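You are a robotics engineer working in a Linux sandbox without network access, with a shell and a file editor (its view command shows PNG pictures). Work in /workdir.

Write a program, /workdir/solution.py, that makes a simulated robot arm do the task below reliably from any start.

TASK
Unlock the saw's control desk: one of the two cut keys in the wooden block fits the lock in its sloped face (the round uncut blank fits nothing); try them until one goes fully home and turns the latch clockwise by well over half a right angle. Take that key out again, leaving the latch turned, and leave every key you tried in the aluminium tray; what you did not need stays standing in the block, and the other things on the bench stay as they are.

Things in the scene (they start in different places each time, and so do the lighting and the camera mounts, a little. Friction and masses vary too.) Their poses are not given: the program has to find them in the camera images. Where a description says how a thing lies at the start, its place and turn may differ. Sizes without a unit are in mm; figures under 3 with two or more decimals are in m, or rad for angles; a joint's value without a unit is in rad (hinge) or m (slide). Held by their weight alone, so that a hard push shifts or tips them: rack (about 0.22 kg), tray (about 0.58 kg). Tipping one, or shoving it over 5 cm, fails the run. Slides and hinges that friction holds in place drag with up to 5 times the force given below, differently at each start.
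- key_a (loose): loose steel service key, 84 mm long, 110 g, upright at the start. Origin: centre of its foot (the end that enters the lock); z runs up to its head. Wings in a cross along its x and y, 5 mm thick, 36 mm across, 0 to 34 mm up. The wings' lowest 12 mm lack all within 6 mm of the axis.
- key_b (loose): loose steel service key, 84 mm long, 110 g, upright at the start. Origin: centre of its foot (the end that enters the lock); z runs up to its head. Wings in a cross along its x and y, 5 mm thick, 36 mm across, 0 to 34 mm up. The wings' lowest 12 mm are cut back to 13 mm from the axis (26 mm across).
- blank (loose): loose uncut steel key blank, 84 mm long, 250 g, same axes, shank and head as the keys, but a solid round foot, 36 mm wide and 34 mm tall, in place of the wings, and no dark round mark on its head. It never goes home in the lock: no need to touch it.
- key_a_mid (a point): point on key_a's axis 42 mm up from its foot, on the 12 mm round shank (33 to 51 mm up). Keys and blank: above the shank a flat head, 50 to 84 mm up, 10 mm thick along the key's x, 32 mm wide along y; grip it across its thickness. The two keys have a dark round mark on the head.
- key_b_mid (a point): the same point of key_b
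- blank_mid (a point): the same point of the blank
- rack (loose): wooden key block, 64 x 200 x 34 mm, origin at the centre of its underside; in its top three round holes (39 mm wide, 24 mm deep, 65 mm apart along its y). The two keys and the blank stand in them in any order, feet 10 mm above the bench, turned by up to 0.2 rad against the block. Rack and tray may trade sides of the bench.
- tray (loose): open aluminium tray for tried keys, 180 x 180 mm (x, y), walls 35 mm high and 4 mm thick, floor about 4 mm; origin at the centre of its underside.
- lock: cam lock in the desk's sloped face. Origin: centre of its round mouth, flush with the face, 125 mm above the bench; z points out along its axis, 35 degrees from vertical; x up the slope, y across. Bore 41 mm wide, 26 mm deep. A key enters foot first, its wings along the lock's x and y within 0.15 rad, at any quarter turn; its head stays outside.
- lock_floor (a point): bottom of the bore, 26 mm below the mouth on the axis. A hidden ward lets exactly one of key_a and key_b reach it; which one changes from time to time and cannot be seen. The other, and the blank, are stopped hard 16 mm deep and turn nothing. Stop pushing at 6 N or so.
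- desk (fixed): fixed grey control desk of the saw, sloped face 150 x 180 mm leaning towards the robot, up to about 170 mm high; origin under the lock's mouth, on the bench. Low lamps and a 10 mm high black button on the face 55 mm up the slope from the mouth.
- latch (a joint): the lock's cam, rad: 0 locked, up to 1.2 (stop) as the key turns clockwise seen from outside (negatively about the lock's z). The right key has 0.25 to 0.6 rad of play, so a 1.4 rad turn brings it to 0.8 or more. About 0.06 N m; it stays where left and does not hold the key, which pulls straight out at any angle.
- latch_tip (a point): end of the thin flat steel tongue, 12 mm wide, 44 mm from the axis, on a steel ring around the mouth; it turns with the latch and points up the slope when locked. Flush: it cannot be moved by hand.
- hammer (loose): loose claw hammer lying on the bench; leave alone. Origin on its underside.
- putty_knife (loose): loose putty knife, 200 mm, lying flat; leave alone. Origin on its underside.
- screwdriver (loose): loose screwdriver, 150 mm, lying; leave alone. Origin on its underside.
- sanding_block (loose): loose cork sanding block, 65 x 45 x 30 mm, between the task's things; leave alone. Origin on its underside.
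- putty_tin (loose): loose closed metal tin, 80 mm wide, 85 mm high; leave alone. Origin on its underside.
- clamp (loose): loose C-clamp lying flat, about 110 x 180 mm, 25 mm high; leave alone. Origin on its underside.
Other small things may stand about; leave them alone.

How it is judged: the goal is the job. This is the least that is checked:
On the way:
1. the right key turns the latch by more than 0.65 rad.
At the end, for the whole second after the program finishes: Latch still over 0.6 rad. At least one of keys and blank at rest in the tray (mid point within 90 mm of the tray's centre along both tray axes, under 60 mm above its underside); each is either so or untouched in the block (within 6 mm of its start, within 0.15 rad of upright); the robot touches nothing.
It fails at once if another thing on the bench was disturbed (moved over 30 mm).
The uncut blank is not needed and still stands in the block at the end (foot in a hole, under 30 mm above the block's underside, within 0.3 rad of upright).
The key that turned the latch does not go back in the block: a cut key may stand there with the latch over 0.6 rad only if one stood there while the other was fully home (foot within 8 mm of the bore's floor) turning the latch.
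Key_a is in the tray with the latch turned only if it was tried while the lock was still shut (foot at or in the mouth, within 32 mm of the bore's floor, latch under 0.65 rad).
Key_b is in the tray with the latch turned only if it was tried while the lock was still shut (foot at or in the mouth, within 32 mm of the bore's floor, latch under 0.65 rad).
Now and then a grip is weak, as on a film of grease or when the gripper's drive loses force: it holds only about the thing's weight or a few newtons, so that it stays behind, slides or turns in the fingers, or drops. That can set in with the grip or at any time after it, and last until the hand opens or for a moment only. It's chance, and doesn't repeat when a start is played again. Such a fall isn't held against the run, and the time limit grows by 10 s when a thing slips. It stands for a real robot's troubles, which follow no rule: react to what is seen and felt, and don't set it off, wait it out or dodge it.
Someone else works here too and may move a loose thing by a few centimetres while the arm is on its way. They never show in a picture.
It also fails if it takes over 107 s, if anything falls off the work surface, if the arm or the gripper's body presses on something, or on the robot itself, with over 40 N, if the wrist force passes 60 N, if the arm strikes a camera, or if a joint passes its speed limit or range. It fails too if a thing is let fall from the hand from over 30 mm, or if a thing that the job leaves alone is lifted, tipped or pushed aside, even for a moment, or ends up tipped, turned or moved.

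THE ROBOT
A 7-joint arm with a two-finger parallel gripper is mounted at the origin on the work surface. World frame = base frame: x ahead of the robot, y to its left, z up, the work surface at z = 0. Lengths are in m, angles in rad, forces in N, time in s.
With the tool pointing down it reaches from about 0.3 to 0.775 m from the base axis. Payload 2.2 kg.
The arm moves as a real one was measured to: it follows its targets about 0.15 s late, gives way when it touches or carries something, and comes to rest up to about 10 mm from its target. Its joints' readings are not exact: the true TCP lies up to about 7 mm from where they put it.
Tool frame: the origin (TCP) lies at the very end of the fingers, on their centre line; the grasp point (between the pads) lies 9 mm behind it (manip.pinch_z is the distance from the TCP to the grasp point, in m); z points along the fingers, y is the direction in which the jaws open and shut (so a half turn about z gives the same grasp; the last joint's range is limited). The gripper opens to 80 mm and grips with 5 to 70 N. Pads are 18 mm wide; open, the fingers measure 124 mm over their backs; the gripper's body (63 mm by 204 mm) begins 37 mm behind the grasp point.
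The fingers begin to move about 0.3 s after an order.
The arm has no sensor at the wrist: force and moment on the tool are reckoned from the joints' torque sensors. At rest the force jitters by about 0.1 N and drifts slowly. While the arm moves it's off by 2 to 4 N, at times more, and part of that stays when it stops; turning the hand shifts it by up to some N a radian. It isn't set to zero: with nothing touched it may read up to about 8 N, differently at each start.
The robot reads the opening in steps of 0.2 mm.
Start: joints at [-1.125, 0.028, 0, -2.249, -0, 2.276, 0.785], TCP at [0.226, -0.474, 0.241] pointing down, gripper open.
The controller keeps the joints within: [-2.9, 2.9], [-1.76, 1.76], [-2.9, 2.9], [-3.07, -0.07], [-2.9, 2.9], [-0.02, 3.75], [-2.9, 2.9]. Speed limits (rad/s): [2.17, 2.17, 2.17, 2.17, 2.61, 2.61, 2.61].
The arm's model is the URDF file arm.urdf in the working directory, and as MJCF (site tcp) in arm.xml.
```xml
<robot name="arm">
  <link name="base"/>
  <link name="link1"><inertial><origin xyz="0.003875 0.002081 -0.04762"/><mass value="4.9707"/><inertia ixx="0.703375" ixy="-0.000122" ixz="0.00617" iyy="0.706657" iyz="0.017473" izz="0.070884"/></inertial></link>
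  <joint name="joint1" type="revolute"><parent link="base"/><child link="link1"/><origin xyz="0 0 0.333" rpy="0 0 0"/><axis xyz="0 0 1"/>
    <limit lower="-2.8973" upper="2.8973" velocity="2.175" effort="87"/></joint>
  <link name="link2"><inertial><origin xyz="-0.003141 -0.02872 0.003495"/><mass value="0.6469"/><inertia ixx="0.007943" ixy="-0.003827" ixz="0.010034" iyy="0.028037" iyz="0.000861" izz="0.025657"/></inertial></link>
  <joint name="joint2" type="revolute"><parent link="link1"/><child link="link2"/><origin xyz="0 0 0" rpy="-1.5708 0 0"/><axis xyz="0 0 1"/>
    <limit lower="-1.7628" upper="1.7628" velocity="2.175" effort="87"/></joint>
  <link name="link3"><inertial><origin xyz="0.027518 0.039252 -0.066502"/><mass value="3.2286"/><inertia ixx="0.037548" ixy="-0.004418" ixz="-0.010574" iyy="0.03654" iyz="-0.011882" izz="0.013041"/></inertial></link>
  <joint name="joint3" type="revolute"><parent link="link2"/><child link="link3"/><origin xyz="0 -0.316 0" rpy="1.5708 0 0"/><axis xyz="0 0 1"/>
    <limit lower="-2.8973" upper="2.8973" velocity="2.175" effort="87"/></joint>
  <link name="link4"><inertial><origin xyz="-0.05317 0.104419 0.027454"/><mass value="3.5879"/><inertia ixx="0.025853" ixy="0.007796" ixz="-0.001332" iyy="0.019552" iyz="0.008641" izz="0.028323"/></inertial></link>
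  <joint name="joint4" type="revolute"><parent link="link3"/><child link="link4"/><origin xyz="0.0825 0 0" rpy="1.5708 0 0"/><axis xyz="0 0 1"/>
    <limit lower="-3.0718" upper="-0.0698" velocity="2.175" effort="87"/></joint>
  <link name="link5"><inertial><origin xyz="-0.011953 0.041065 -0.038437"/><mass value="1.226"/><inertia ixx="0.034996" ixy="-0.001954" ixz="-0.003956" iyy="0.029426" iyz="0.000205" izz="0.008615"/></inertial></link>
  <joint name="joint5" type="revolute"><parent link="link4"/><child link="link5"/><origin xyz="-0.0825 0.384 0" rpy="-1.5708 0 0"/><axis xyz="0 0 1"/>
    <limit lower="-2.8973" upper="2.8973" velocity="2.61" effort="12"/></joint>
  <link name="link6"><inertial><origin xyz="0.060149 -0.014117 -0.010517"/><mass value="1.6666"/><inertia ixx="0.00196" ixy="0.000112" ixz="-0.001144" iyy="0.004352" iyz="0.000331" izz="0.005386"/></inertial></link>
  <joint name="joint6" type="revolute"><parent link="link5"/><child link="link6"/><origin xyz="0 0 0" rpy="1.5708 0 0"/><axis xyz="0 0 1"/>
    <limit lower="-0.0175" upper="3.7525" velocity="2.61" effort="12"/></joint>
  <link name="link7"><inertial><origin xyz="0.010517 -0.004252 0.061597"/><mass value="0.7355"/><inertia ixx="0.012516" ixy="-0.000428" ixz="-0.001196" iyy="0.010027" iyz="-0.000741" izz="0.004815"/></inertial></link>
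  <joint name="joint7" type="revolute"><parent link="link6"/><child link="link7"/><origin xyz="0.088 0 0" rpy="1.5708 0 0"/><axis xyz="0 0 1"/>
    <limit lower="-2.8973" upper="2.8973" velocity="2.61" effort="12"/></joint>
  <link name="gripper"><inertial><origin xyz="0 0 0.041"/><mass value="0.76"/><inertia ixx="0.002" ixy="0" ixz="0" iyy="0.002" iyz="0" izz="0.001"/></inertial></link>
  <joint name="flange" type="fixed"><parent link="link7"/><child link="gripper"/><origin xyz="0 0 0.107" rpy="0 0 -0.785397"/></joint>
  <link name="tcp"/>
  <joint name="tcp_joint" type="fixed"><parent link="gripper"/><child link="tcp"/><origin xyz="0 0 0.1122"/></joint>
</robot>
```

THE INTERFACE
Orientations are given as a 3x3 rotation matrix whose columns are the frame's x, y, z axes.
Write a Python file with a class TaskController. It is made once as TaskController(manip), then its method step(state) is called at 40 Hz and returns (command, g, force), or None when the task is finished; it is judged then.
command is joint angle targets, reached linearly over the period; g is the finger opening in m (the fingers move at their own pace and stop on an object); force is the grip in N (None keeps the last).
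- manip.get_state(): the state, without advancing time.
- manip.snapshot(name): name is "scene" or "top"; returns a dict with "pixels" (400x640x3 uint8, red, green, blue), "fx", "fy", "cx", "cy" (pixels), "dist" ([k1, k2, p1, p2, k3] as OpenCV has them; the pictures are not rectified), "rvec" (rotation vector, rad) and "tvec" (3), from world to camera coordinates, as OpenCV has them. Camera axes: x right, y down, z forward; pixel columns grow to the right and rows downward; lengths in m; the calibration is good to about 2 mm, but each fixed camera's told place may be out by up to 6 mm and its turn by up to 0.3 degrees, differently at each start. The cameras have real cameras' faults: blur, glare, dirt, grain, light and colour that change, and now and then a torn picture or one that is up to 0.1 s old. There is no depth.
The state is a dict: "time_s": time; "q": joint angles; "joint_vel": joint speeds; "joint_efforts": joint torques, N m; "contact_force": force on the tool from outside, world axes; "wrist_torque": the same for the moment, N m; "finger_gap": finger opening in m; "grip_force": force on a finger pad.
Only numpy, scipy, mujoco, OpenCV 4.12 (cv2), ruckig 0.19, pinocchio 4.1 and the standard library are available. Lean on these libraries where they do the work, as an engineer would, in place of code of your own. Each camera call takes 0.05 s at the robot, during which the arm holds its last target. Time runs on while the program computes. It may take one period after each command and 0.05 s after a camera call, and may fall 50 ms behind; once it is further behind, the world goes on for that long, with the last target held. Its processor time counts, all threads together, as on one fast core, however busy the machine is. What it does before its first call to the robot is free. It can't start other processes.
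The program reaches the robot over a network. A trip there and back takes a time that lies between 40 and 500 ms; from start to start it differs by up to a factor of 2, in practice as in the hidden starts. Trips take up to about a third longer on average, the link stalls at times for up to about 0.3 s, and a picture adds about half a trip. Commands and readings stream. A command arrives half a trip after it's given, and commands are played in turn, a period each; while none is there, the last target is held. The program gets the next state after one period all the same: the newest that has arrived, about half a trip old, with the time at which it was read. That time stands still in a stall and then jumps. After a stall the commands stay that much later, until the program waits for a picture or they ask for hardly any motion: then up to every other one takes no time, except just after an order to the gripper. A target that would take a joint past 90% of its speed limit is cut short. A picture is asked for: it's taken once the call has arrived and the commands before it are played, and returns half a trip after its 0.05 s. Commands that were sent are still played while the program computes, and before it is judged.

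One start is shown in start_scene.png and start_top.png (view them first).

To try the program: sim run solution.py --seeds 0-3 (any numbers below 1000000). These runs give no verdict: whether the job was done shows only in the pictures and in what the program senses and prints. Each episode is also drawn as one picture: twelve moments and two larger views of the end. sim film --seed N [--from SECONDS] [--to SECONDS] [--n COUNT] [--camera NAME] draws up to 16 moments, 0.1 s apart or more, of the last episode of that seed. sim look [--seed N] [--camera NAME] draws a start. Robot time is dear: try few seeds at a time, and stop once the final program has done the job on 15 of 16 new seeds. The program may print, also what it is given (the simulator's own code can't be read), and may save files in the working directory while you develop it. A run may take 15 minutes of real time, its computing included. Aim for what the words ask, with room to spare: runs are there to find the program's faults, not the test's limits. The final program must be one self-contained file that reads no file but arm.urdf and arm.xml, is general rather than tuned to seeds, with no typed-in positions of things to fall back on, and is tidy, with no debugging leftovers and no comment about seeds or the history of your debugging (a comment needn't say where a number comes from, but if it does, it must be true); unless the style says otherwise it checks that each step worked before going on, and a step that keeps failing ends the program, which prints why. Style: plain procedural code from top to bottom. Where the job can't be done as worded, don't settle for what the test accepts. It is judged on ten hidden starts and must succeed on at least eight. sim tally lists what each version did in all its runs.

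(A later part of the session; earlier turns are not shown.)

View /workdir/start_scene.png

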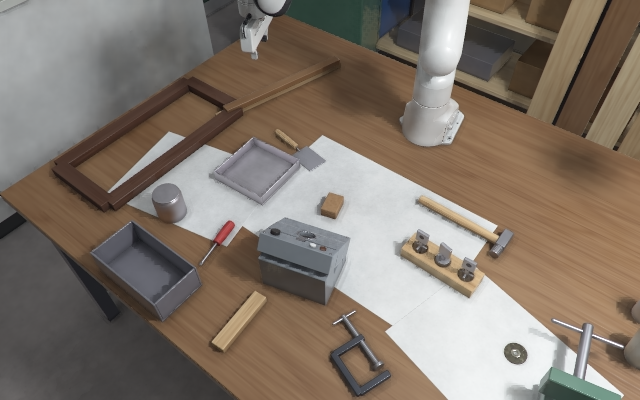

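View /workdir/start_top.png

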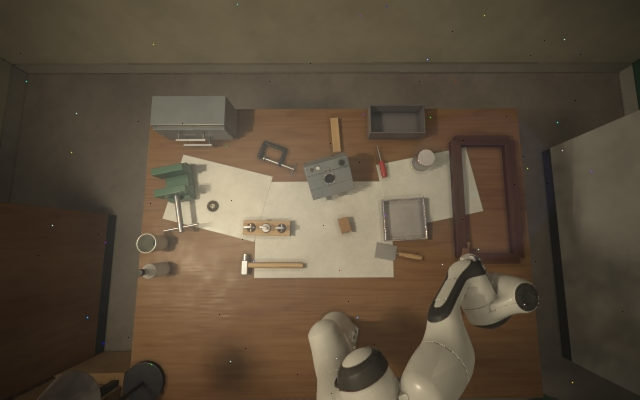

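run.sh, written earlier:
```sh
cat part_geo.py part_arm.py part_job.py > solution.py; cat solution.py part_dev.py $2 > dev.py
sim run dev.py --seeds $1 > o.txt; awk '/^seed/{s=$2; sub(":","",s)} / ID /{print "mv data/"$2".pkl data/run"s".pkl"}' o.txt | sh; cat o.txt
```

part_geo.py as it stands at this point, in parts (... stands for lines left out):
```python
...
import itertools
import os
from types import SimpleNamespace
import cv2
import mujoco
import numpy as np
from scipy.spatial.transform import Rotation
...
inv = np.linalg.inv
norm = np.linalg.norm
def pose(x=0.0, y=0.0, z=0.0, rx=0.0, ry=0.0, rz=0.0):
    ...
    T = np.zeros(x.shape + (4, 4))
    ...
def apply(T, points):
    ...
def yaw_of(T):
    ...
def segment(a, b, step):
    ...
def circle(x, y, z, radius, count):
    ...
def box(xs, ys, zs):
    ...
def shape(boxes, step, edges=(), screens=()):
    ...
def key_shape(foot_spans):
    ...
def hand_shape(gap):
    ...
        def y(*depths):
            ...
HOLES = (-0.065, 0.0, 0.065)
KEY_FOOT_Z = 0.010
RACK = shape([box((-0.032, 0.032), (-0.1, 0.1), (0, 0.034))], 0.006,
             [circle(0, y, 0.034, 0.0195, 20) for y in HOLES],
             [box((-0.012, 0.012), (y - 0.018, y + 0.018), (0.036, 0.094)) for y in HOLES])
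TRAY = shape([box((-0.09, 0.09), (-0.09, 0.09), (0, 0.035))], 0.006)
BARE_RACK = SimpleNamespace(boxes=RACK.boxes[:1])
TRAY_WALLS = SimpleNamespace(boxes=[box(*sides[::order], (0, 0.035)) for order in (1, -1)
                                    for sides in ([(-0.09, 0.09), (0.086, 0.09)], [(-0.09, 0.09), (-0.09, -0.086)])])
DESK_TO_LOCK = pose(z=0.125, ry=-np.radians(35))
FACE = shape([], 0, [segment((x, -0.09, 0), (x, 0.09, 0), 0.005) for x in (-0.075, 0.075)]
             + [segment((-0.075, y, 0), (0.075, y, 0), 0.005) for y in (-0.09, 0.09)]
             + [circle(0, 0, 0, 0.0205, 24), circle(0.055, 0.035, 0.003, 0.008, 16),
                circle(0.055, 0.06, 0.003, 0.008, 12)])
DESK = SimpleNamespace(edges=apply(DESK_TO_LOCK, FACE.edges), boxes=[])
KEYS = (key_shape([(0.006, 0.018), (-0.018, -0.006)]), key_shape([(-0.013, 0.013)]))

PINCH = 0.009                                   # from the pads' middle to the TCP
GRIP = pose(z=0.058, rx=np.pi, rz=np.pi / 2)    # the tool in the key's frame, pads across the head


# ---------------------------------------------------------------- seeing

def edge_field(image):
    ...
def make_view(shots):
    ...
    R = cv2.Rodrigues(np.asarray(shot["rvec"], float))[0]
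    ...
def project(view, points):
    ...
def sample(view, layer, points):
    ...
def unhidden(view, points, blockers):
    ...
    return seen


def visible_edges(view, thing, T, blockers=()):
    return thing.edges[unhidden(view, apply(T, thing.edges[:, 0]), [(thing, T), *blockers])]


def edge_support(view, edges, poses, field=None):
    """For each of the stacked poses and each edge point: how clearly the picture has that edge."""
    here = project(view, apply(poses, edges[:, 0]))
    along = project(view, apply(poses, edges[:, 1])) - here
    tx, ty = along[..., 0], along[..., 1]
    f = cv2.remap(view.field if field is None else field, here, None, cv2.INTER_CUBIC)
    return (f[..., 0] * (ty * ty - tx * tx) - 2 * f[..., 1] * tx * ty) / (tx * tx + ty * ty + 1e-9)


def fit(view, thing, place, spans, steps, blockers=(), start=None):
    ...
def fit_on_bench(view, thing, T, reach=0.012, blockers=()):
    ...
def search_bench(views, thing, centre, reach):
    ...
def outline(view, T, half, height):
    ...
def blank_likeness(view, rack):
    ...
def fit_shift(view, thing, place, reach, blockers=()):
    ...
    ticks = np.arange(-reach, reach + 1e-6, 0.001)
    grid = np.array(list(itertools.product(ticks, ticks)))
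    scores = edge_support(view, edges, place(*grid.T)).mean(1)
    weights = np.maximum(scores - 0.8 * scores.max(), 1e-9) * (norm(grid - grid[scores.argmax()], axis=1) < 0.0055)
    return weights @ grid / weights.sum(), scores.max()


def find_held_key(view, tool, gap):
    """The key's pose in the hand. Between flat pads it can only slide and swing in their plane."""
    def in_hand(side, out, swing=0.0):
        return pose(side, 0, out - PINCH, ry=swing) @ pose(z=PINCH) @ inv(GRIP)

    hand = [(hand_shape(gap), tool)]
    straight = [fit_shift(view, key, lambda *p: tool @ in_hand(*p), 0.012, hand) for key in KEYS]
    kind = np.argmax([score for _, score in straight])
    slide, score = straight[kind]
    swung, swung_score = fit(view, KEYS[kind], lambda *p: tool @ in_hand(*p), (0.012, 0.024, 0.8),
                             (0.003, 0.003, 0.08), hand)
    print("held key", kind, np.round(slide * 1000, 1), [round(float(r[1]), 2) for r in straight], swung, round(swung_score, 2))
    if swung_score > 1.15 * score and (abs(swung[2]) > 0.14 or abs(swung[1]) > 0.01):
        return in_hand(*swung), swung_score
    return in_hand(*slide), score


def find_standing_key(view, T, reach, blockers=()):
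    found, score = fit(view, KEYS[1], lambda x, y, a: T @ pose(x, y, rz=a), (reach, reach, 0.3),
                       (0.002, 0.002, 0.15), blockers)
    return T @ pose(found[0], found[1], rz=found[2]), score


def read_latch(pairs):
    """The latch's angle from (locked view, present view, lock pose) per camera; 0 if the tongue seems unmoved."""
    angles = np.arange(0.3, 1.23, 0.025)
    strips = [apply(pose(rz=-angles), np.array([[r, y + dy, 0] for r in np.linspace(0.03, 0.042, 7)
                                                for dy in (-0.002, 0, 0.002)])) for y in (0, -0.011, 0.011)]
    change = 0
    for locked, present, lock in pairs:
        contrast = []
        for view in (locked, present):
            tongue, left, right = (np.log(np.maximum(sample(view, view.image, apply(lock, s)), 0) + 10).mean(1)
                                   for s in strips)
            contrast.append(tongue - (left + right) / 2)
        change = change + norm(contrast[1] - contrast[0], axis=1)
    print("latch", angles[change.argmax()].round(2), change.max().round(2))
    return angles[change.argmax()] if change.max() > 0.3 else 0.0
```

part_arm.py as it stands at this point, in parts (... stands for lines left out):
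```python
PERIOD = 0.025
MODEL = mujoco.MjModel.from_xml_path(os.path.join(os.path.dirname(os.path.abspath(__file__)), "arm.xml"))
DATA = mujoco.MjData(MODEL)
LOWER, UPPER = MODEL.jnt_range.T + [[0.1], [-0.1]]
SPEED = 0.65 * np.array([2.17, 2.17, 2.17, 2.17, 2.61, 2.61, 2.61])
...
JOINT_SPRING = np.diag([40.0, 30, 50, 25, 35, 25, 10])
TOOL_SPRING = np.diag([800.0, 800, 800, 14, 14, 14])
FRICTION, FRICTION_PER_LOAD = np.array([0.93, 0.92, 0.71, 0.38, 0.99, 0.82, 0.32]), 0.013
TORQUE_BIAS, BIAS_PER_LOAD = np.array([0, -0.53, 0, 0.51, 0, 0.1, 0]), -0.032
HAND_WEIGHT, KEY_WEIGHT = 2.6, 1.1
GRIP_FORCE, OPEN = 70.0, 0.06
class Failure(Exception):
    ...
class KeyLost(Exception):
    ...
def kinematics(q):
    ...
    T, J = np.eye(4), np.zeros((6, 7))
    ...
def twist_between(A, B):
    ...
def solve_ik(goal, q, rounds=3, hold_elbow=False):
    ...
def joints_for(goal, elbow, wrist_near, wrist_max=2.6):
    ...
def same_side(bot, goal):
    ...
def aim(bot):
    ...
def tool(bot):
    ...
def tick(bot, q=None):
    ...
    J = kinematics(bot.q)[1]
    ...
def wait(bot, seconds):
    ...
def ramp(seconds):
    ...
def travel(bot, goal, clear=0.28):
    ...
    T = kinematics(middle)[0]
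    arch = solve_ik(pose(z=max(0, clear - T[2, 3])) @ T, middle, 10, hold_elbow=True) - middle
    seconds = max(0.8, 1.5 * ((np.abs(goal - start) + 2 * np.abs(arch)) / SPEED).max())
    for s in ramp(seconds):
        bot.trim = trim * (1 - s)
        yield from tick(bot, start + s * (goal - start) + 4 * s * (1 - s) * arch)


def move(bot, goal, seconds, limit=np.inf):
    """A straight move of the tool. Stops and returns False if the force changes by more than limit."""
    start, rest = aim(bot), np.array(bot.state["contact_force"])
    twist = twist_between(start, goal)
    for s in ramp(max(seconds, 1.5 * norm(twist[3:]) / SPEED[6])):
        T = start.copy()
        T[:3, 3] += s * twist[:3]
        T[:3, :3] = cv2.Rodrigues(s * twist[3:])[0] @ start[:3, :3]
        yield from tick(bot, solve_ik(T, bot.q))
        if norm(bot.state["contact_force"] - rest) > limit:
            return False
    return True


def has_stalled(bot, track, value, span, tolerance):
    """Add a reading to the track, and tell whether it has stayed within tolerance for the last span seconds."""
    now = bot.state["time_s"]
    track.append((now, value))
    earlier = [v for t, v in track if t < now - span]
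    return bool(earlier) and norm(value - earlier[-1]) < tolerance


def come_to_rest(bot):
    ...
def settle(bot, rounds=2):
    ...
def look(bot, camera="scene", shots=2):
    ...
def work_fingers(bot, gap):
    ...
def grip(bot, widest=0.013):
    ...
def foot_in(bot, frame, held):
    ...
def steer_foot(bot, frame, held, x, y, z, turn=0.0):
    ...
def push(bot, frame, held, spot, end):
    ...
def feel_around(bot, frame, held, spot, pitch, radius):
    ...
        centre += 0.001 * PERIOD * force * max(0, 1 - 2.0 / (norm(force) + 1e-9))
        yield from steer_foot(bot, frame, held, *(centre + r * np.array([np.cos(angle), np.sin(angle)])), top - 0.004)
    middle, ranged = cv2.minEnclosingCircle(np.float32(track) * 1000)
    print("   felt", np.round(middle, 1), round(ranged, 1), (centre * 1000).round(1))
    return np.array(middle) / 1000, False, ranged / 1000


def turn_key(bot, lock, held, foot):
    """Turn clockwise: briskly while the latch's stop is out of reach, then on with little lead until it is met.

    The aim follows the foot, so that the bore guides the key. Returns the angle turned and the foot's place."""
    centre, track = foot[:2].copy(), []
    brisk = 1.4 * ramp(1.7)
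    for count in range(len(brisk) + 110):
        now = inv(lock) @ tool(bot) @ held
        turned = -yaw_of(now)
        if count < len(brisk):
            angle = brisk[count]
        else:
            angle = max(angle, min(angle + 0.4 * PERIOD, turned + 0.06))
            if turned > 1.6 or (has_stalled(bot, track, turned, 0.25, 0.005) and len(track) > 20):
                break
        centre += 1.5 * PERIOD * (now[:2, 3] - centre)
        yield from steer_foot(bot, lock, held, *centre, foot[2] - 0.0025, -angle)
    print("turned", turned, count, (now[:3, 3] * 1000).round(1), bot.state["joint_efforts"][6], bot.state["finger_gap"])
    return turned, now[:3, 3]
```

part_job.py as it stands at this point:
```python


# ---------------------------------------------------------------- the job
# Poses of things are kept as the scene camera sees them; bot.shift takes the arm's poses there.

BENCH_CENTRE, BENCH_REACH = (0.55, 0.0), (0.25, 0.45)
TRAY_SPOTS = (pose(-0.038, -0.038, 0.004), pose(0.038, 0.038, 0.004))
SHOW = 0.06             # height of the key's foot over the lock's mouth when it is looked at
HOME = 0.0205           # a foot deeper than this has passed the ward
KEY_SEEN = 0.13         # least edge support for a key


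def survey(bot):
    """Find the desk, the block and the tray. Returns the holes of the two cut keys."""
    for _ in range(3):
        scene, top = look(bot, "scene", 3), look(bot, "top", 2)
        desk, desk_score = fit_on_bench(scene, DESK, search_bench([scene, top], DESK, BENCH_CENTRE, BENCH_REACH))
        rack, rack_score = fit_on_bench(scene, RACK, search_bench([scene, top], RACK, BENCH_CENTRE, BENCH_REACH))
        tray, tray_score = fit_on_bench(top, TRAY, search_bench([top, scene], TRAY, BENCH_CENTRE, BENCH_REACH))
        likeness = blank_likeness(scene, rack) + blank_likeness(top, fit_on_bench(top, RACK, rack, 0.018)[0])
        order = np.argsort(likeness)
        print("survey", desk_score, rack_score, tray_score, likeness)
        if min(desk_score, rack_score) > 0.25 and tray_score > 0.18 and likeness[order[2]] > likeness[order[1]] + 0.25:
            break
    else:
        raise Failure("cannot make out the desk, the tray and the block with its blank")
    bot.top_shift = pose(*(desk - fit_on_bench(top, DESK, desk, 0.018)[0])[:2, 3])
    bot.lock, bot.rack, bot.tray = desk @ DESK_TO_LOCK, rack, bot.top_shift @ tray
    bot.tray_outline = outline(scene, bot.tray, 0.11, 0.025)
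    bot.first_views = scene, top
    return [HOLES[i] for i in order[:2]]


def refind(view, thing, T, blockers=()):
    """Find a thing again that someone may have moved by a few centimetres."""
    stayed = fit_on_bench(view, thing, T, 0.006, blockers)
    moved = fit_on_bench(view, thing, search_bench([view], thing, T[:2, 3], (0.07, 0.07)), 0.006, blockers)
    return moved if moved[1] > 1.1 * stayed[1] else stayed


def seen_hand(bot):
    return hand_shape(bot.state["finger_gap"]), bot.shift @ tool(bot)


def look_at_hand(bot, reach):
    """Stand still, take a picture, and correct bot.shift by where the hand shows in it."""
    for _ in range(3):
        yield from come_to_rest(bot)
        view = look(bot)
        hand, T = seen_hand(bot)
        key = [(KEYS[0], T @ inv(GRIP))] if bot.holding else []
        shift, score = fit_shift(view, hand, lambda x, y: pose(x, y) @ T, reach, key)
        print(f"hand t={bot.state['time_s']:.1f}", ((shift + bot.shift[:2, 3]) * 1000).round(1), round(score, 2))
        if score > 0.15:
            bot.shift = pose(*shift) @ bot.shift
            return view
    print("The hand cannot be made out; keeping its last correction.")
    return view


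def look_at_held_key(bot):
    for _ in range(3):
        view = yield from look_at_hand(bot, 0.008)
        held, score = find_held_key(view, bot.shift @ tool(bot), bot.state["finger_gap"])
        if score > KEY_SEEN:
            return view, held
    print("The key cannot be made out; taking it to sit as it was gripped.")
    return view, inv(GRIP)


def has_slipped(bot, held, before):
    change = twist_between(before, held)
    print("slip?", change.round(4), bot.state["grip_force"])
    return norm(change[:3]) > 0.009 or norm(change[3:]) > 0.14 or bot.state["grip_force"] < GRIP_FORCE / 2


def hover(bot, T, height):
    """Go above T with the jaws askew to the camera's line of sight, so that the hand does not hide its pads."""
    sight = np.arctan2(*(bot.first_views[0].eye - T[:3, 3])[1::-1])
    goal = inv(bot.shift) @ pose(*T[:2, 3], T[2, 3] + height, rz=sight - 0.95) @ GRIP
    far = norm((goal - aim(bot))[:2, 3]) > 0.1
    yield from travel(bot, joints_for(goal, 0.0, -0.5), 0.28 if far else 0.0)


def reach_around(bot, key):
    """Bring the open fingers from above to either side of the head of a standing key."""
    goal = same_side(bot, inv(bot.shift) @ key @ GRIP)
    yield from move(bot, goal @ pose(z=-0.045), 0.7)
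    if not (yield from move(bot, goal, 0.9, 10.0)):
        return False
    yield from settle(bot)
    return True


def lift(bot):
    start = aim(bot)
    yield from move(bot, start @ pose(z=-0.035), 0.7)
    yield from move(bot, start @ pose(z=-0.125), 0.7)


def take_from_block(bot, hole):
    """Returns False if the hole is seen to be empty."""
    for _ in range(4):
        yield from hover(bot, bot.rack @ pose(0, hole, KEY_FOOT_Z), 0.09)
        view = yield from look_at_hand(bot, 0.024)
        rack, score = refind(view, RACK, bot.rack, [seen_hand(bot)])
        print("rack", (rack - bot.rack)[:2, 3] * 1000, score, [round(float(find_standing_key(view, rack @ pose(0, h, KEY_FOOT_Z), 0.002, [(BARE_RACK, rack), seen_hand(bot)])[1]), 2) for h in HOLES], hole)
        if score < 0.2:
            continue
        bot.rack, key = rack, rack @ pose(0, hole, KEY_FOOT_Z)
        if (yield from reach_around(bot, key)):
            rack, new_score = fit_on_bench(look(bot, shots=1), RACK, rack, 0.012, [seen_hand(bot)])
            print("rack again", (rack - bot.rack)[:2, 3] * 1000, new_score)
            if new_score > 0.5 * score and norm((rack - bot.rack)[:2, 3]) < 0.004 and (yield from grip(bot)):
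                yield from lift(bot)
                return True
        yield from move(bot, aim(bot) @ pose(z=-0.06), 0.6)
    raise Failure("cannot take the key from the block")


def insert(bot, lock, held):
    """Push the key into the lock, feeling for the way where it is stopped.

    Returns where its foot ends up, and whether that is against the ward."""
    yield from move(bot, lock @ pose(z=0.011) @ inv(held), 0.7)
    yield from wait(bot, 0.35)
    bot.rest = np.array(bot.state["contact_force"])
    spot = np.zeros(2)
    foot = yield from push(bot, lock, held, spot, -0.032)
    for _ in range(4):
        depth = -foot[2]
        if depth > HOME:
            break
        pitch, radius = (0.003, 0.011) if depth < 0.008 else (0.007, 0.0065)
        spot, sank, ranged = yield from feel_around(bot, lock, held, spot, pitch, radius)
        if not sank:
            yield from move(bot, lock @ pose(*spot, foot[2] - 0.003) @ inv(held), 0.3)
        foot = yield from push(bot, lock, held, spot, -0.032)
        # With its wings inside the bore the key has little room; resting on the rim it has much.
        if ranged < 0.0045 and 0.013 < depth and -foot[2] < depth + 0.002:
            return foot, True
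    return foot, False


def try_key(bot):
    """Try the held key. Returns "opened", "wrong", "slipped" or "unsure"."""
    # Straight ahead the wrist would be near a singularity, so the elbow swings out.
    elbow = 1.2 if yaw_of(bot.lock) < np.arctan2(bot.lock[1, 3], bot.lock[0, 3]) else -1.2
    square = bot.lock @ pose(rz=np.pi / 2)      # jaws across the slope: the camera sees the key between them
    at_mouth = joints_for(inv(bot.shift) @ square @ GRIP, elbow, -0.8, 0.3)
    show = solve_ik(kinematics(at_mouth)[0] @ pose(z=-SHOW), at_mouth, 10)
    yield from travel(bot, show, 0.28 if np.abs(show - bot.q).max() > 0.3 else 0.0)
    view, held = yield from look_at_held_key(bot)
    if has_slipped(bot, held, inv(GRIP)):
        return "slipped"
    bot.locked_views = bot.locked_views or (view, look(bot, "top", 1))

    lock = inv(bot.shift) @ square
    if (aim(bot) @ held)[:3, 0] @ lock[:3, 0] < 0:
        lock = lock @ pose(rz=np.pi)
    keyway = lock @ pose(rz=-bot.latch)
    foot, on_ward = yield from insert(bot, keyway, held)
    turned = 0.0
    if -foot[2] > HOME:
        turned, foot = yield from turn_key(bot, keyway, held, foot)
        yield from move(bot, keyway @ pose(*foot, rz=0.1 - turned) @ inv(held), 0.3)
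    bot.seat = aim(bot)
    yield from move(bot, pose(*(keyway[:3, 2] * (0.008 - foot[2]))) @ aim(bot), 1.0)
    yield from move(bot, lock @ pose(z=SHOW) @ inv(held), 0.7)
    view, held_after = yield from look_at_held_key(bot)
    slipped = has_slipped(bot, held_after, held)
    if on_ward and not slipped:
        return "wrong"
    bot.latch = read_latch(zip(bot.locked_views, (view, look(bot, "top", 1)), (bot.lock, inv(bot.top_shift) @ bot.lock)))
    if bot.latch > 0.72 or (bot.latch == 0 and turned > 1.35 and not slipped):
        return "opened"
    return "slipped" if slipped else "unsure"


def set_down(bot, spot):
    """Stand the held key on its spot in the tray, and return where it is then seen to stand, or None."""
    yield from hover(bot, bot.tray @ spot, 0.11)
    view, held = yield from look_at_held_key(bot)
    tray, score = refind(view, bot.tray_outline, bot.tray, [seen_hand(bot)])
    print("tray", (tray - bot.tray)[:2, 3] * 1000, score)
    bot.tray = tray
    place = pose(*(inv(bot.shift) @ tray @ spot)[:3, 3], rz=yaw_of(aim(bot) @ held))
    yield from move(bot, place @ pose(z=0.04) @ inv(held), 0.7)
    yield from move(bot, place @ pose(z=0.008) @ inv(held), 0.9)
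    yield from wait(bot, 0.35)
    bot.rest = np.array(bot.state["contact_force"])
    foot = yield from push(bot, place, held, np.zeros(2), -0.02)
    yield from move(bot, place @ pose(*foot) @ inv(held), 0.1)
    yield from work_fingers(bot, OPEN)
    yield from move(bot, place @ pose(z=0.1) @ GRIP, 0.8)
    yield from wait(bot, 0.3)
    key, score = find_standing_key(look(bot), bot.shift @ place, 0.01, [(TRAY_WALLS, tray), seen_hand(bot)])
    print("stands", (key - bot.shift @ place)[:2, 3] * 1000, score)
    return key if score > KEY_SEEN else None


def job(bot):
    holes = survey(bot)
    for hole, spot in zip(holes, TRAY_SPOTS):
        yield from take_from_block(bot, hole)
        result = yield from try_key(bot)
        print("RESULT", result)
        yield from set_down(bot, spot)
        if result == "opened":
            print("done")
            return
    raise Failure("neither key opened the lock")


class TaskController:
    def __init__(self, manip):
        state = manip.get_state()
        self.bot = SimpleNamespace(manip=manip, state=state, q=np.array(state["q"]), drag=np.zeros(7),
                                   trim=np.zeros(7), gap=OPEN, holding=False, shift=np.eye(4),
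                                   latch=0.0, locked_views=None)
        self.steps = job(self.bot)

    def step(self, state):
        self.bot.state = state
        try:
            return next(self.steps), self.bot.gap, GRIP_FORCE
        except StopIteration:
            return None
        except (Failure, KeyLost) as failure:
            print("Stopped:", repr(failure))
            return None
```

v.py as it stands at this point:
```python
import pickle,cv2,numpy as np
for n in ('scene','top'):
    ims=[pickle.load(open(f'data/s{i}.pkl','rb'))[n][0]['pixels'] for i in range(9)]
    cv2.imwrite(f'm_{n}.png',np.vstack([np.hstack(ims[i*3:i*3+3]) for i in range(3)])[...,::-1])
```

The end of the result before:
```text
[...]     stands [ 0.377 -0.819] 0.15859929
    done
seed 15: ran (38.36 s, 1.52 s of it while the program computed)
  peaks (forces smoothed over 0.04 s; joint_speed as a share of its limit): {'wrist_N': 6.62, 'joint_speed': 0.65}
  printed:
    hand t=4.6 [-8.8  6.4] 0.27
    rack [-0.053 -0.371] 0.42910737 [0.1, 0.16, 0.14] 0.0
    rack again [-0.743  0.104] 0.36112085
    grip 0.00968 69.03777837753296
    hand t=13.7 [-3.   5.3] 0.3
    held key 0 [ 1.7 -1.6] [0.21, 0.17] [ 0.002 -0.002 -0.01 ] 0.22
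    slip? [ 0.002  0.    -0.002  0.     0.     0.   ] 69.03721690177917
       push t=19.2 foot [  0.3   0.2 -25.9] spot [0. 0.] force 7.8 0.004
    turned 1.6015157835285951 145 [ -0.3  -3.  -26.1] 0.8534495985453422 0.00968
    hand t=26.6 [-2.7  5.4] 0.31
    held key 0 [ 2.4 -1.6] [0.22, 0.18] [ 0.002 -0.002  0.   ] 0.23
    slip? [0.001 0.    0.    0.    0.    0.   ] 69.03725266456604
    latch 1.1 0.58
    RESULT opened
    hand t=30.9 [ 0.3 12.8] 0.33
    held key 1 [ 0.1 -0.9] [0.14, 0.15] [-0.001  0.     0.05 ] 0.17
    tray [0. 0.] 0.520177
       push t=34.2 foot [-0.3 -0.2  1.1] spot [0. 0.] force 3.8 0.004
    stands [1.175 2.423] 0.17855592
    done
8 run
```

```bash
cd /workdir; python - <<'E'
s=open('part_geo.py').read()
s=s.replace('''def find_held_key(view, tool, gap):''','''def find_held_key(view, tool, gap):''').replace("swung_score > 1.15 * score and","swung_score > max(1.2 * score, 0.16) and")
s=s.replace("KEYS = (key_shape","""DESK_BULK = SimpleNamespace(boxes=[box((-0.075, 0.075), (-0.09, 0.09), (-0.13, 0))])     # in the lock's frame
KEYS = (key_shape""")
s=s.replace('''PINCH = 0.009 ''','''# How a key can rest on a level floor: upright, on two wings, or on one wing with its head flat.
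RESTS = [np.eye(4)] + [pose(z=0.015, ry=np.pi / 2 + pitch) @ pose(z=-0.042, rz=roll)
                       for pitch, roll in ((0, np.pi / 4), (0, -np.pi / 4), (0.25, 0))]
PINCH = 0.009 ''')
s=s.replace('''def read_latch''','''def changed_places(cameras, count):
    """The places on the bench that look most unlike before; cameras are (view before, view now, shift)."""
    plane = np.stack(np.meshgrid(np.arange(0.25, 0.85, 0.004), np.arange(-0.55, 0.55, 0.004), 0.015, indexing="ij"), -1)[:, :, 0]
    change = 0
    for before, now, shift in cameras:
        ratio = sample(now, np.log((now.image + 15) / (before.image + 15)), apply(inv(shift), plane))
        local = norm(cv2.GaussianBlur(ratio, (0, 0), 1) - cv2.GaussianBlur(ratio, (0, 0), 15), axis=2)
        change = change + cv2.GaussianBlur(np.minimum(local, 0.6), (0, 0), 4)
    for _ in range(count):
        place = plane[np.unravel_index(change.argmax(), change.shape)]
        change[norm(plane - place, axis=2) < 0.06] = 0
        yield place[:2]


def match_loose_key(cameras, floor, blockers):
    """The pose and score of the key that best explains the new edges around floor, a level frame."""
    def rate(rest, yaws, offsets):
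        results = []
        for yaw in yaws:
            poses = floor @ pose(*offsets.T, rz=yaw) @ rest
            total = np.zeros(len(poses))
            for before, now, shift in cameras:
                back = inv(shift)
                edges = visible_edges(now, KEYS[0], back @ poses[len(poses) // 2], [(b, back @ T) for b, T in blockers])[::3]
                if len(edges):
                    old = np.maximum(edge_support(before, edges, back @ poses), 0)
                    total += (edge_support(now, edges, back @ poses) - 0.7 * old).sum(1) / max(len(edges), 50)
            results.append((total.max() / len(cameras), yaw, offsets[total.argmax()]))
        return max(results, key=lambda result: result[0])

    grid = np.array(list(itertools.product(range(-5, 6), repeat=2)))
    found = []
    for rest in RESTS:
        _, yaw, offset = rate(rest, np.arange(-np.pi / 2, np.pi / 2, 0.2), 0.004 * grid)
        for end in (0, np.pi):
            score, best_yaw, best = rate(rest, yaw + end + np.linspace(-0.12, 0.12, 3), offset + 0.0012 * grid)
            found.append((floor @ pose(*best, rz=best_yaw) @ rest, score))
    print("loose", [round(float(f[1]), 2) for f in found], floor[:3, 3])
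    return max(found, key=lambda result: result[1])


def read_latch''')
s=s.replace("def edge_support(view, edges, poses, field=None):","def edge_support(view, edges, poses):").replace("view.field if field is None else field","view.field")
open('part_geo.py','w').write(s)

s=open('part_arm.py').read()
s=s.replace('''def move(bot, goal''','''def between(A, B, share):
    twist, T = share * twist_between(A, B), A.copy()
    T[:3, 3] += twist[:3]
    T[:3, :3] = cv2.Rodrigues(twist[3:])[0] @ A[:3, :3]
    return T


def move(bot, goal''')
a=s.index("    twist = twist_between(start, goal)"); b=s.index("        if norm(bot.state[\"contact_force\"] - rest)")
s=s[:a]+'''    for s in ramp(max(seconds, 1.5 * norm(twist_between(start, goal)[3:]) / SPEED[6])):
        yield from tick(bot, solve_ik(between(start, goal, s), bot.q))
'''+s[b:]
s=s.replace('''def has_stalled''','''def is_passable(q, waypoints, obstacles):
    """Whether straight moves from joints q through the waypoints keep within reach and clear of the obstacles."""
    hand = np.array([*itertools.product((-0.009, 0.009), (-0.045, 0.045), (0, -0.03)),
                     *itertools.product((-0.02, 0.02), np.linspace(-0.102, 0.102, 9), (-0.046, -0.08, -0.115)),
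                     *itertools.product((-0.05, 0, 0.05), (-0.05, 0, 0.05), (-0.13, -0.2, -0.27))])
    for goal in waypoints:
        start = kinematics(q)[0]
        for share in np.linspace(0.1, 1, 10):
            T = between(start, goal, share)
            before, q = q, solve_ik(T, q, 5)
            if (norm(twist_between(kinematics(q)[0], T)) > 0.003 or np.abs(q - before).max() > 0.45
                    or (q < LOWER).any() or (q > UPPER).any()):
                return False
            for thing, place in obstacles:
                points = apply(inv(place) @ T, hand)
                if any(((points > low - 0.006) & (points < high + 0.006)).all(1).any() for low, high in thing.boxes):
                    return False
    return True


def has_stalled''')
open('part_arm.py','w').write(s)

s=open('part_job.py').read()
s=s.replace("KEY_SEEN = 0.13         # least edge support for a key","KEY_SEEN = 0.09         # least edge support for a key")
a=s.index('def look_at_held_key'); b=s.index('def has_slipped')
s=s[:a]+'''def look_at_held_key(bot, expected):
    """Returns the picture and the key's pose in the hand. A surprise must show in a second picture too."""
    for _ in range(2):
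        view = yield from look_at_hand(bot, 0.012)
        held, score = find_held_key(view, bot.shift @ tool(bot), bot.state["finger_gap"])
        if score > KEY_SEEN and not has_slipped(bot, held, expected):
            break
    return view, held if score > KEY_SEEN else expected


'''+s[b:]
s=s.replace("view, held = yield from look_at_held_key(bot)","view, held = yield from look_at_held_key(bot, inv(GRIP))")
a=s.index('def take_from_block'); b=s.index('def insert')
s=s[:a]+'''def take_from_block(bot, hole):
    """Lift a key out of the block. Raises KeyLost if it slips away and is not back in its hole."""
    slipped = False
    for _ in range(4):
        yield from hover(bot, bot.rack @ pose(0, hole, KEY_FOOT_Z), 0.09)
        view = yield from look_at_hand(bot, 0.024)
        rack, score = refind(view, RACK, bot.rack, [seen_hand(bot)])
        print("rack", (rack - bot.rack)[:2, 3] * 1000, score, round(float(find_standing_key(view, rack @ pose(0, hole, KEY_FOOT_Z), 0.002, [(BARE_RACK, rack), seen_hand(bot)])[1]), 2))
        if score < 0.2:
            continue
        bot.rack, key = rack, rack @ pose(0, hole, KEY_FOOT_Z)
        if slipped and find_standing_key(view, key, 0.002, [(BARE_RACK, rack), seen_hand(bot)])[1] < 0.07:
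            raise KeyLost
        if (yield from reach_around(bot, key)):
            rack, new_score = fit_on_bench(look(bot, shots=1), RACK, rack, 0.012, [seen_hand(bot)])
            print("rack again", (rack - bot.rack)[:2, 3] * 1000, new_score)
            if new_score > 0.5 * score and norm((rack - bot.rack)[:2, 3]) < 0.004 and (yield from grip(bot)):
                try:
                    yield from lift(bot)
                    return
                except KeyLost:
                    print("The key slipped from the fingers over the block.")
                    slipped = True
                    yield from work_fingers(bot, OPEN)
                    continue
        yield from move(bot, aim(bot) @ pose(z=-0.06), 0.6)
    raise Failure("cannot take the key from the block")


def take_standing(bot, key):
    """Lift a key that stands free, the open hand being above it. Raises KeyLost if it is not there."""
    if not ((yield from reach_around(bot, key)) and (yield from grip(bot))):
        raise KeyLost
    yield from lift(bot)


'''+s[b:]
a=s.index('def try_key'); b=s.index('class TaskController')
s=s[:a]+'''def withdraw(bot, axis, depth):
    """Pull the key straight out of the lock; if it stays behind, grip it again where it sits."""
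    seat = aim(bot)
    for _ in range(3):
        try:
            yield from move(bot, pose(*axis * (depth + 0.008)) @ seat, 1.0)
            yield from wait(bot, 0.1)
            return
        except KeyLost:
            print("The key stayed behind in the lock.")
            yield from work_fingers(bot, OPEN)
            if not ((yield from move(bot, seat, 1.8, 8.0)) and (yield from grip(bot))):
                raise
    raise Failure("cannot pull the key out of the lock")


def look_at_latch(bot, before, scene):
    now = scene, look(bot, "top", 1)
    bot.latch = read_latch(zip(before, now, (bot.lock, inv(bot.top_shift) @ bot.lock)))
    if bot.latch > LATCH_OPEN:
        bot.verdict = "opened"


def try_key(bot):
    """Try the held key, and set bot.verdict if the result is clear. Returns False if the key slipped in the hand."""
    # Straight ahead the wrist would be near a singularity, so the elbow swings out.
    elbow = 1.2 if yaw_of(bot.lock) < np.arctan2(bot.lock[1, 3], bot.lock[0, 3]) else -1.2
    square = bot.lock @ pose(rz=np.pi / 2)      # jaws across the slope: the camera sees the key between them
    at_mouth = joints_for(inv(bot.shift) @ square @ GRIP, elbow, -0.8, 0.4)
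    show = solve_ik(kinematics(at_mouth)[0] @ pose(z=-SHOW), at_mouth, 10)
    yield from travel(bot, show, 0.28 if np.abs(show - bot.q).max() > 0.3 else 0.0)
    view, held = yield from look_at_held_key(bot, inv(GRIP))
    if has_slipped(bot, held, inv(GRIP)):
        return False
    bot.locked_views = bot.locked_views or (view, look(bot, "top", 1))

    lock = inv(bot.shift) @ square
    if (aim(bot) @ held)[:3, 0] @ lock[:3, 0] < 0:
        lock = lock @ pose(rz=np.pi)
    keyway = lock @ pose(rz=-bot.latch)
    foot, on_ward = yield from insert(bot, keyway, held)
    turned = 0.0
    if on_ward:
        bot.verdict = "wrong"
    elif -foot[2] > HOME:
        turned, foot = yield from turn_key(bot, keyway, held, foot, 1.6 - bot.latch)
        yield from move(bot, keyway @ pose(*foot, rz=0.1 - turned) @ inv(held), 0.3)
    turned += bot.latch
    yield from withdraw(bot, lock[:3, 2], -foot[2])
    yield from move(bot, lock @ pose(z=SHOW) @ inv(held), 0.7)

    view, held_after = yield from look_at_held_key(bot, held)
    firm = not has_slipped(bot, held_after, held)
    if not firm:
        bot.verdict = None
    if not on_ward:
        look_at_latch(bot, bot.locked_views, view)
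    if firm and turned > 1.35 and bot.latch == 0:
        print("The key went home and turned, though the tongue cannot be made out.")
        bot.verdict = "opened"
    return firm


def lower_and_release(bot, place, held):
    """Lower what is held, a frame at its lowest point, onto place until it bears; let go and draw back."""
    yield from move(bot, place @ pose(z=0.04) @ inv(held), 0.7)
    yield from move(bot, place @ pose(z=0.008) @ inv(held), 0.9)
    yield from wait(bot, 0.35)
    bot.rest = np.array(bot.state["contact_force"])
    foot = yield from push(bot, place, held, np.zeros(2), -0.02)
    yield from move(bot, place @ pose(*foot) @ inv(held), 0.1)
    yield from work_fingers(bot, OPEN)
    yield from move(bot, pose(z=0.1) @ aim(bot), 0.8)


def see_standing(bot, place, reach):
    """Where a key that was stood on place in the tray is seen to stand. Raises KeyLost if it does not."""
    yield from wait(bot, 0.3)
    key, score = find_standing_key(look(bot), place, reach, [(TRAY_WALLS, bot.tray), seen_hand(bot)])
    print("stands", (key - place)[:2, 3] * 1000, score)
    if score < KEY_SEEN:
        raise KeyLost
    return key


def set_down(bot, spot):
    """Stand the held key on its spot in the tray, and return where it is then seen to stand."""
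    yield from hover(bot, bot.tray @ spot, 0.11)
    view, held = yield from look_at_held_key(bot, inv(GRIP))
    tray, score = refind(view, bot.tray_outline, bot.tray, [seen_hand(bot)])
    print("tray", (tray - bot.tray)[:2, 3] * 1000, score)
    if score < 0.12:
        raise Failure("cannot find the tray again")
    bot.tray = tray
    place = pose(*(tray @ spot)[:3, 3], rz=yaw_of(aim(bot) @ held))
    yield from lower_and_release(bot, inv(bot.shift) @ place, held)
    return (yield from see_standing(bot, place, 0.01))


def is_in_tray(bot, point):
    return np.abs(apply(inv(bot.tray), point[None])[0, :2]).max() < 0.086


def find_lost_key(bot):
    """Take the arm out of the pictures and compare them with the first ones. Returns the key's pose."""
    yield from move(bot, aim(bot) @ pose(z=-0.05), 0.6)
    bot.gap = OPEN
    yield from travel(bot, bot.start_q, 0.32)
    yield from wait(bot, 0.3)
    scene, top = look(bot), look(bot, "top")
    bot.rack, bot.tray = refind(scene, RACK, bot.rack)[0], refind(scene, bot.tray_outline, bot.tray)[0]
    if bot.locked_views and not bot.verdict:
        look_at_latch(bot, bot.first_views, scene)
    cameras = list(zip(bot.first_views, (scene, top), (np.eye(4), bot.top_shift)))
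    blockers = [(DESK_BULK, bot.lock), (BARE_RACK, bot.rack), (TRAY_WALLS, bot.tray)]
    found = []
    for place in changed_places(cameras, 4):
        floor = pose(*place, 0.004 if is_in_tray(bot, np.r_[place, 0]) else 0.0)
        key, score = match_loose_key(cameras, floor, blockers)
        if all(norm((key - bot.tray @ other)[:2, 3]) > 0.02 or key[2, 2] < 0.9 for other in bot.stowed):
            found.append((key, score))
            if score > 0.13:
                break
    key, score = max(found, key=lambda result: result[1], default=(None, 0))
    if score < 0.07:
        raise Failure("cannot find the key that slipped away")
    print("found", key, score)
    return key


def move_lying_key(bot, key, spot):
    """Carry a fallen key to its spot in the tray. One that is still to be tried is stood up there.

    For that the hand leans over the key's head to grip it, and over the other way to let go."""
    head = inv(bot.shift) @ key @ pose(z=0.064)
    floor = 0.004 if is_in_tray(bot, head[:3, 3]) else 0.0
    under = pose(*head[:2, 3], floor, rz=np.arctan2(key[1, 2], key[0, 2]))
    if bot.verdict:
        leans, bearing = (0.0, 0.35, -0.35), pose(x=-0.022)
    else:
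        leans, bearing = (0.7, 0.5, 0.3), pose(z=0.0135, ry=np.pi / 2 + 0.1) @ pose(z=-0.064)
    obstacles = [(thing, inv(bot.shift) @ T) for thing, T in
                 [(DESK_BULK, bot.lock), (RACK, bot.rack), (TRAY_WALLS, bot.tray)]
                 + [(KEYS[0], bot.tray @ other) for other in bot.stowed]]
    target = (inv(bot.shift) @ bot.tray @ spot)[:3, 3]
    turns = sorted(np.arange(-5, 6) * 0.5, key=abs)
    for lean, flip in itertools.product(leans, (0, np.pi)):
        grasp = under @ pose(z=0.0135, ry=lean) @ pose(rx=np.pi) @ pose(z=PINCH, rz=flip)
        held = inv(grasp) @ under @ bearing
        above, lifted = pose(z=0.08) @ grasp, pose(z=0.24) @ grasp
        if not is_passable(bot.q, [above, grasp, lifted], obstacles):
            continue
        for turn in turns:
            place = pose(*target, rz=yaw_of(under) + turn)
            over = place @ pose(z=0.15) @ inv(held)
            if is_passable(bot.q, [above, grasp, lifted, over, place @ inv(held)], obstacles):
                break
        else:
            continue
        break
    else:
        raise Failure("the fallen key lies where the hand cannot get at it")
    print("lean", lean, flip, turn)
    yield from move(bot, above, 1.2)
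    yield from move(bot, pose(z=0.02) @ grasp, 0.8)
    yield from move(bot, grasp, 1.0, 10.0)
    yield from come_to_rest(bot)
    if not (yield from grip(bot, 0.04)):
        raise KeyLost
    yield from move(bot, lifted, 1.1)
    yield from move(bot, over, 2.4)
    yield from lower_and_release(bot, place, held)
    return bot.shift @ place


def recover(bot, spot):
    """Find a key that slipped away. It ends in the hand, or in the tray if nothing is left to try with it."""
    key = yield from find_lost_key(bot)
    if bot.verdict and is_in_tray(bot, (key @ pose(z=0.042))[:3, 3]):
        return
    yield from hover(bot, pose(*key[:2, 3]), 0.14)
    yield from look_at_hand(bot, 0.016)
    if key[2, 2] < 0.9:
        place = yield from move_lying_key(bot, key, spot)
        if bot.verdict:
            raise KeyLost       # look again, to see that it lies in the tray
        yield from hover(bot, place, 0.11)
        view = yield from look_at_hand(bot, 0.012)
        key, score = max((find_standing_key(view, place @ pose(rz=a), 0.014, [(TRAY_WALLS, bot.tray), seen_hand(bot)])
                          for a in np.arange(5) * np.pi / 5), key=lambda result: result[1])
        print("stood", key, score)
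        if score < KEY_SEEN:
            raise KeyLost
    yield from take_standing(bot, key)


def try_and_stow(bot, hole, spot):
    """Take one key from the block, try it until the result is clear, and leave it in the tray."""
    bot.verdict = None
    for attempt in range(5):
        try:
            if attempt == 0:
                yield from take_from_block(bot, hole)
            elif not bot.holding:
                yield from recover(bot, spot)
                if not bot.holding:
                    return
            if not bot.verdict and (yield from try_key(bot)) and not bot.verdict:
                print("The key did not go in or turn as it should; trying it again.")
                continue
            key = yield from set_down(bot, spot)
            if bot.verdict:
                return
            print("The key slipped in the fingers; gripping it afresh.")
            yield from take_standing(bot, key)
        except KeyLost:
            print("The key is not where it should be; looking for it.")
    raise Failure("the key could not be tried and stowed")


def job(bot):
    holes = survey(bot)
    for hole, spot in zip(holes, TRAY_SPOTS):
        yield from try_and_stow(bot, hole, spot)
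        bot.stowed.append(spot)
        print(f"Key {len(bot.stowed)} is in the tray: {bot.verdict}.")
        if bot.verdict == "opened":
            return
    raise Failure("neither key opened the lock")


'''+s[b:]
s=s.replace("latch=0.0, locked_views=None)","latch=0.0, locked_views=None, start_q=np.array(state[\"q\"]), stowed=[])").replace("except (Failure, KeyLost) as failure:\n            print(\"Stopped:\", repr(failure))","except Failure as failure:\n            print(\"Stopped:\", failure)")
s=s.replace("KEY_SEEN = 0.09 ","LATCH_OPEN = 0.72\nKEY_SEEN = 0.09 ")
open('part_job.py','w').write(s)
s=open('part_arm.py').read()
s=s.replace("def turn_key(bot, lock, held, foot):","def turn_key(bot, lock, held, foot, most):").replace("brisk = 1.4 * ramp(1.7)","brisk = (most - 0.2) * ramp(1.7)").replace("turned > 1.6 or","turned > most or")
open('part_arm.py','w').write(s)
E
cat > inj.py <<'E'

# development only: imitate grip faults
import json
_PLAN = json.load(open('/workdir/plan.json'))
_TD = TaskController
class TaskController(_TD):
    def step(s, st):
        r = super().step(st)
        if r is None: return r
        if not hasattr(s, 'plan'):
            s.plan = _PLAN.get('%d' % (abs(s.M.pics[0][2]['tvec'][0]) * 1e8)); s.n = 0; s.on = None
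        if not s.plan: return r
        names, g = [], s.steps
        while g is not None: names.append(g.gi_code.co_name); g = g.gi_yieldfrom
        where, after, gap, force, dur = s.plan
        if s.on is None and all(w in names for w in where.split()):
            s.n += 1
            if s.n > after: s.on = 0; print('INJECT', st['time_s'], s.plan)
        if s.on is not None and s.on < dur:
            s.on += 1
            if r[1] > 0: s.on = dur
            else: return r[0], gap, force
        return r
E
cat > plan.py <<'E'
import sys,json,pickle
P=eval(sys.argv[1]); json.dump({'%d'%(abs(pickle.load(open(f'data/s{i}.pkl','rb'))['scene'][0]['tvec'][0])*1e8):p for i,p in P.items()},open('plan.json','w'))
E
python plan.py "{8:['lift',0,.016,70,22],9:['withdraw',0,.016,70,24],10:['try_key travel',20,.02,70,16],11:['set_down travel',12,.02,70,16]}"; sh run.sh 8-11 inj.py | grep -v -e survey -e ' ID ' -e 'slip?'
```

```text
seed 8: ran (54.57 s, 1.95 s of it while the program computed)
  peaks (forces smoothed over 0.04 s; joint_speed as a share of its limit): {'wrist_N': 6.28, 'joint_speed': 0.64}; upsets: ['tray was moved 16 mm at 45.9 s']
  printed:
    hand t=4.9 [ 4.4 -1. ] 0.28
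    rack [-0.335  0.411] 0.39341578 0.18
    rack again [-0.452 -0.707] 0.3831386
    grip 0.00968 69.89792346954346
    INJECT 9.0583 ['lift', 0, 0.016, 70, 22]
    The key slipped from the fingers over the block.
    hand t=13.0 [ 4.3 -0.8] 0.3
    rack [0. 0.] 0.38486487 0.19
    rack again [-0.454 -0.705] 0.3660532
    grip 0.00968 69.90110278129578
    The key slipped from the fingers over the block.
    hand t=21.0 [ 4.5 -0.8] 0.31
    rack [ 0.746 -0.081] 0.41118756 0.2
    rack again [-0.41  -0.337] 0.39254922
    grip 0.00968 69.87313270568848
    hand t=30.2 [3.9 1.3] 0.33
    held key 0 [-0.7 -1.9] [0.26, 0.22] [-0.001 -0.002  0.   ] 0.26
       push t=35.4 foot [  0.    0.2 -24.7] spot [0. 0.] force 4.7 0.004
    turned 1.6017748975059312 162 [ -1.9  -0.1 -27.3] 0.8264894158094027 0.00968
    hand t=43.4 [3.7 1.6] 0.34
    held key 0 [-3.2 -3.6] [0.22, 0.19] [ 0.    -0.003 -0.09 ] 0.23
    latch 1.23 0.88
    hand t=47.1 [4.9 5.7] 0.23
    held key 0 [-2.3 -2.7] [0.21, 0.2] [-0.003 -0.003  0.04 ] 0.23
    tray [ 9.032 12.122] 0.2822909
       push t=50.5 foot [0.9 1.6 0.6] spot [0. 0.] force 3.2 0.0042
    stands [-1.519 -0.438] 0.28772786
    Key 1 is in the tray: opened.
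seed 9: ran (81.36 s, 7.37 s of it while the program computed)
  peaks (forces smoothed over 0.04 s; joint_speed as a share of its limit): {'wrist_N': 40.83, 'joint_speed': 0.67}; upsets: ['tray was moved 22 mm at 29.8 s']
  printed:
    hand t=4.9 [-4.1  3.1] 0.28
    rack [0. 0.] 0.4024193 0.24
    rack again [ 0.749 -0.028] 0.36550236
    grip 0.00968 69.27305459976196
    hand t=13.7 [-1.7  8.3] 0.31
    held key 0 [-3.1 -3. ] [0.28, 0.24] [-0.    -0.002 -0.08 ] 0.28
       push t=18.9 foot [  0.5   0.  -24.6] spot [0. 0.] force 5.1 0.004
    turned 1.600165804387479 140 [ -3.2   3.  -24.5] 0.6170928443932391 0.00968
    INJECT 22.6917 ['withdraw', 0, 0.016, 70, 24]
    hand t=26.1 [-2.1  8. ] 0.32
    held key 0 [ 8.3 11. ] [0.14, 0.11] [0.004 0.02  0.08 ] 0.24
    hand t=27.1 [-2.1  8. ] 0.33
    held key 0 [ 8.3 10.9] [0.14, 0.11] [0.004 0.02  0.07 ] 0.24
    latch 1.23 0.3
    hand t=30.9 [ 1.4 13.5] 0.38
    held key 1 [ -7.3 -10.5] [0.1, 0.11] [-0.001  0.024 -0.17 ] 0.15
    hand t=31.9 [ 1.4 13.5] 0.39
    held key 1 [ -7.2 -10.6] [0.1, 0.11] [ 0.007 -0.022 -0.21 ] 0.16
    tray [-19.933 -10.877] 0.31069058
       push t=35.3 foot [ 2.3 -2.9 50. ] spot [0. 0.] force 0.6 0.0092
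    stands [ 4.621 13.3  ] 0.07823201
    The key is not where it should be; looking for it.
    latch 1.23 0.44
    loose [0.12, 0.12, 0.04, 0.04, 0.03, 0.01, 0.06, -0.01] [ 0.39  -0.282  0.004]
    loose [0.09, 0.08, 0.06, 0.02, 0.04, 0.01, 0.04, 0.0] [ 0.39  -0.342  0.004]
    loose [-0.04, -0.04, 0.14, 0.07, 0.06, 0.03, 0.04, 0.04] [ 0.41  -0.418  0.   ]
    found [[ 0.036  0.036  0.999  0.366]
     [ 0.706  0.706 -0.051 -0.426]
     [-0.707  0.707  0.     0.015]
     [ 0.     0.     0.     1.   ]] 0.13755545765161514
    hand t=46.8 [ 3.  14.7] 0.35
    lean 0.0 0 0.5
    grip 0.0017599999999999998 0.0
    The key is not where it should be; looking for it.
    loose [0.11, 0.1, 0.04, 0.04, 0.05, 0.02, 0.05, -0.03] [ 0.39  -0.286  0.004]
    loose [0.1, 0.1, 0.04, 0.03, 0.05, 0.02, 0.04, 0.01] [ 0.434 -0.346  0.004]
    loose [-0.01, -0.03, 0.19, 0.11, 0.05, 0.01, 0.03, 0.04] [ 0.41  -0.418  0.   ]
    found [[ 0.036  0.036  0.999  0.366]
     [ 0.706  0.706 -0.051 -0.423]
     [-0.707  0.707  0.     0.015]
     [ 0.     0.     0.     1.   ]] 0.1884741306421347
    hand t=59.2 [ 2.9 14.4] 0.35
    lean 0.0 0 0.5
    grip 0.0017599999999999998 0.0
    The key is not where it should be; looking for it.
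    loose [0.11, 0.13, 0.03, 0.04, 0.04, 0.01, 0.05, -0.01] [ 0.39  -0.286  0.004]
    loose [0.09, 0.09, 0.06, 0.05, 0.06, 0.03, 0.04, 0.0] [ 0.386 -0.346  0.004]
    loose [-0.03, -0.02, 0.2, 0.1, 0.05, 0.02, 0.04, 0.05] [ 0.41  -0.418  0.   ]
    found [[ 0.036  0.036  0.999  0.37 ]
     [ 0.706  0.706 -0.051 -0.423]
     [-0.707  0.707  0.     0.015]
     [ 0.     0.     0.     1.   ]] 0.1986193701159209
    hand t=71.6 [ 3.3 14.8] 0.35
    lean 0.0 0 0.5
    grip 0.001056 0.0
    The key is not where it should be; looking for it.
    loose [0.12, 0.13, 0.04, 0.04, 0.04, 0.01, 0.05, -0.02] [ 0.39  -0.286  0.004]
    found [[-0.999 -0.051  0.     0.38 ]
     [ 0.051 -0.999  0.    -0.297]
     [ 0.     0.     1.     0.004]
     [ 0.     0.     0.     1.   ]] 0.13178522232919931
    Key 1 is in the tray: opened.
seed 10: ran (19.82 s, 1.58 s of it while the program computed)
  peaks (forces smoothed over 0.04 s; joint_speed as a share of its limit): {'wrist_N': 4.61, 'joint_speed': 0.65}
  printed:
    hand t=4.4 [0.6 5.6] 0.33
    rack [0. 0.] 0.38594624 0.15
    rack again [0. 0.] 0.37617055
    grip 0.00968 69.6322774887085
    INJECT 10.4917 ['try_key travel', 20, 0.02, 70, 16]
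    The key is not where it should be; looking for it.
    loose [0.11, 0.11, 0.11, 0.13, 0.09, 0.19, 0.13, 0.12] [0.522 0.098 0.   ]
    found [[-0.645  0.645 -0.409  0.532]
     [ 0.289 -0.289 -0.912  0.127]
     [-0.707 -0.707  0.     0.015]
     [ 0.     0.     0.     1.   ]] 0.18693719804286957
    hand t=18.4 [0.9 7. ] 0.35
    Stopped: the fallen key lies where the hand cannot get at it
seed 11: ran (37.27 s, 1.95 s of it while the program computed)
  peaks (forces smoothed over 0.04 s; joint_speed as a share of its limit): {'wrist_N': 5.75, 'joint_speed': 0.65}
  printed:
    hand t=4.7 [-6.4 -4.5] 0.28
    rack [-0.374  0.024] 0.40013838 0.18
    rack again [0. 0.] 0.36811015
    grip 0.00968 69.88668322563171
    hand t=14.0 [-4.9 -2. ] 0.35
    held key 0 [ 2.7 -0.3] [0.23, 0.18] [ 0.004  0.    -0.02 ] 0.24
       push t=19.1 foot [  0.4   0.1 -25.6] spot [0. 0.] force 4.2 0.004
    turned 1.6031789977777844 147 [  1.6  -3.9 -25.9] 0.5600592545340645 0.00968
    hand t=26.5 [-5.2 -1.7] 0.35
    held key 0 [3.2 0.6] [0.2, 0.15] [ 0.005  0.001 -0.02 ] 0.21
    latch 1.2 0.79
    INJECT 27.2333 ['set_down travel', 12, 0.02, 70, 16]
    The key is not where it should be; looking for it.
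    loose [0.04, 0.05, 0.2, 0.16, 0.16, 0.2, 0.15, 0.05] [ 0.418 -0.182  0.   ]
    found [[ 0.256  0.256  0.932  0.362]
     [ 0.659  0.659 -0.362 -0.166]
     [-0.707  0.707  0.     0.015]
     [ 0.     0.     0.     1.   ]] 0.2000184804201126
    hand t=35.8 [-3.2 -1.5] 0.33
    Stopped: the fallen key lies where the hand cannot get at it
seed 8 drawn, picture: /workdir/pics/film_49_8.png
seed 9 drawn, picture: /workdir/pics/film_49_9.png
seed 10 drawn, picture: /workdir/pics/film_49_10.png
seed 11 drawn, picture: /workdir/pics/film_49_11.png
4 run
```

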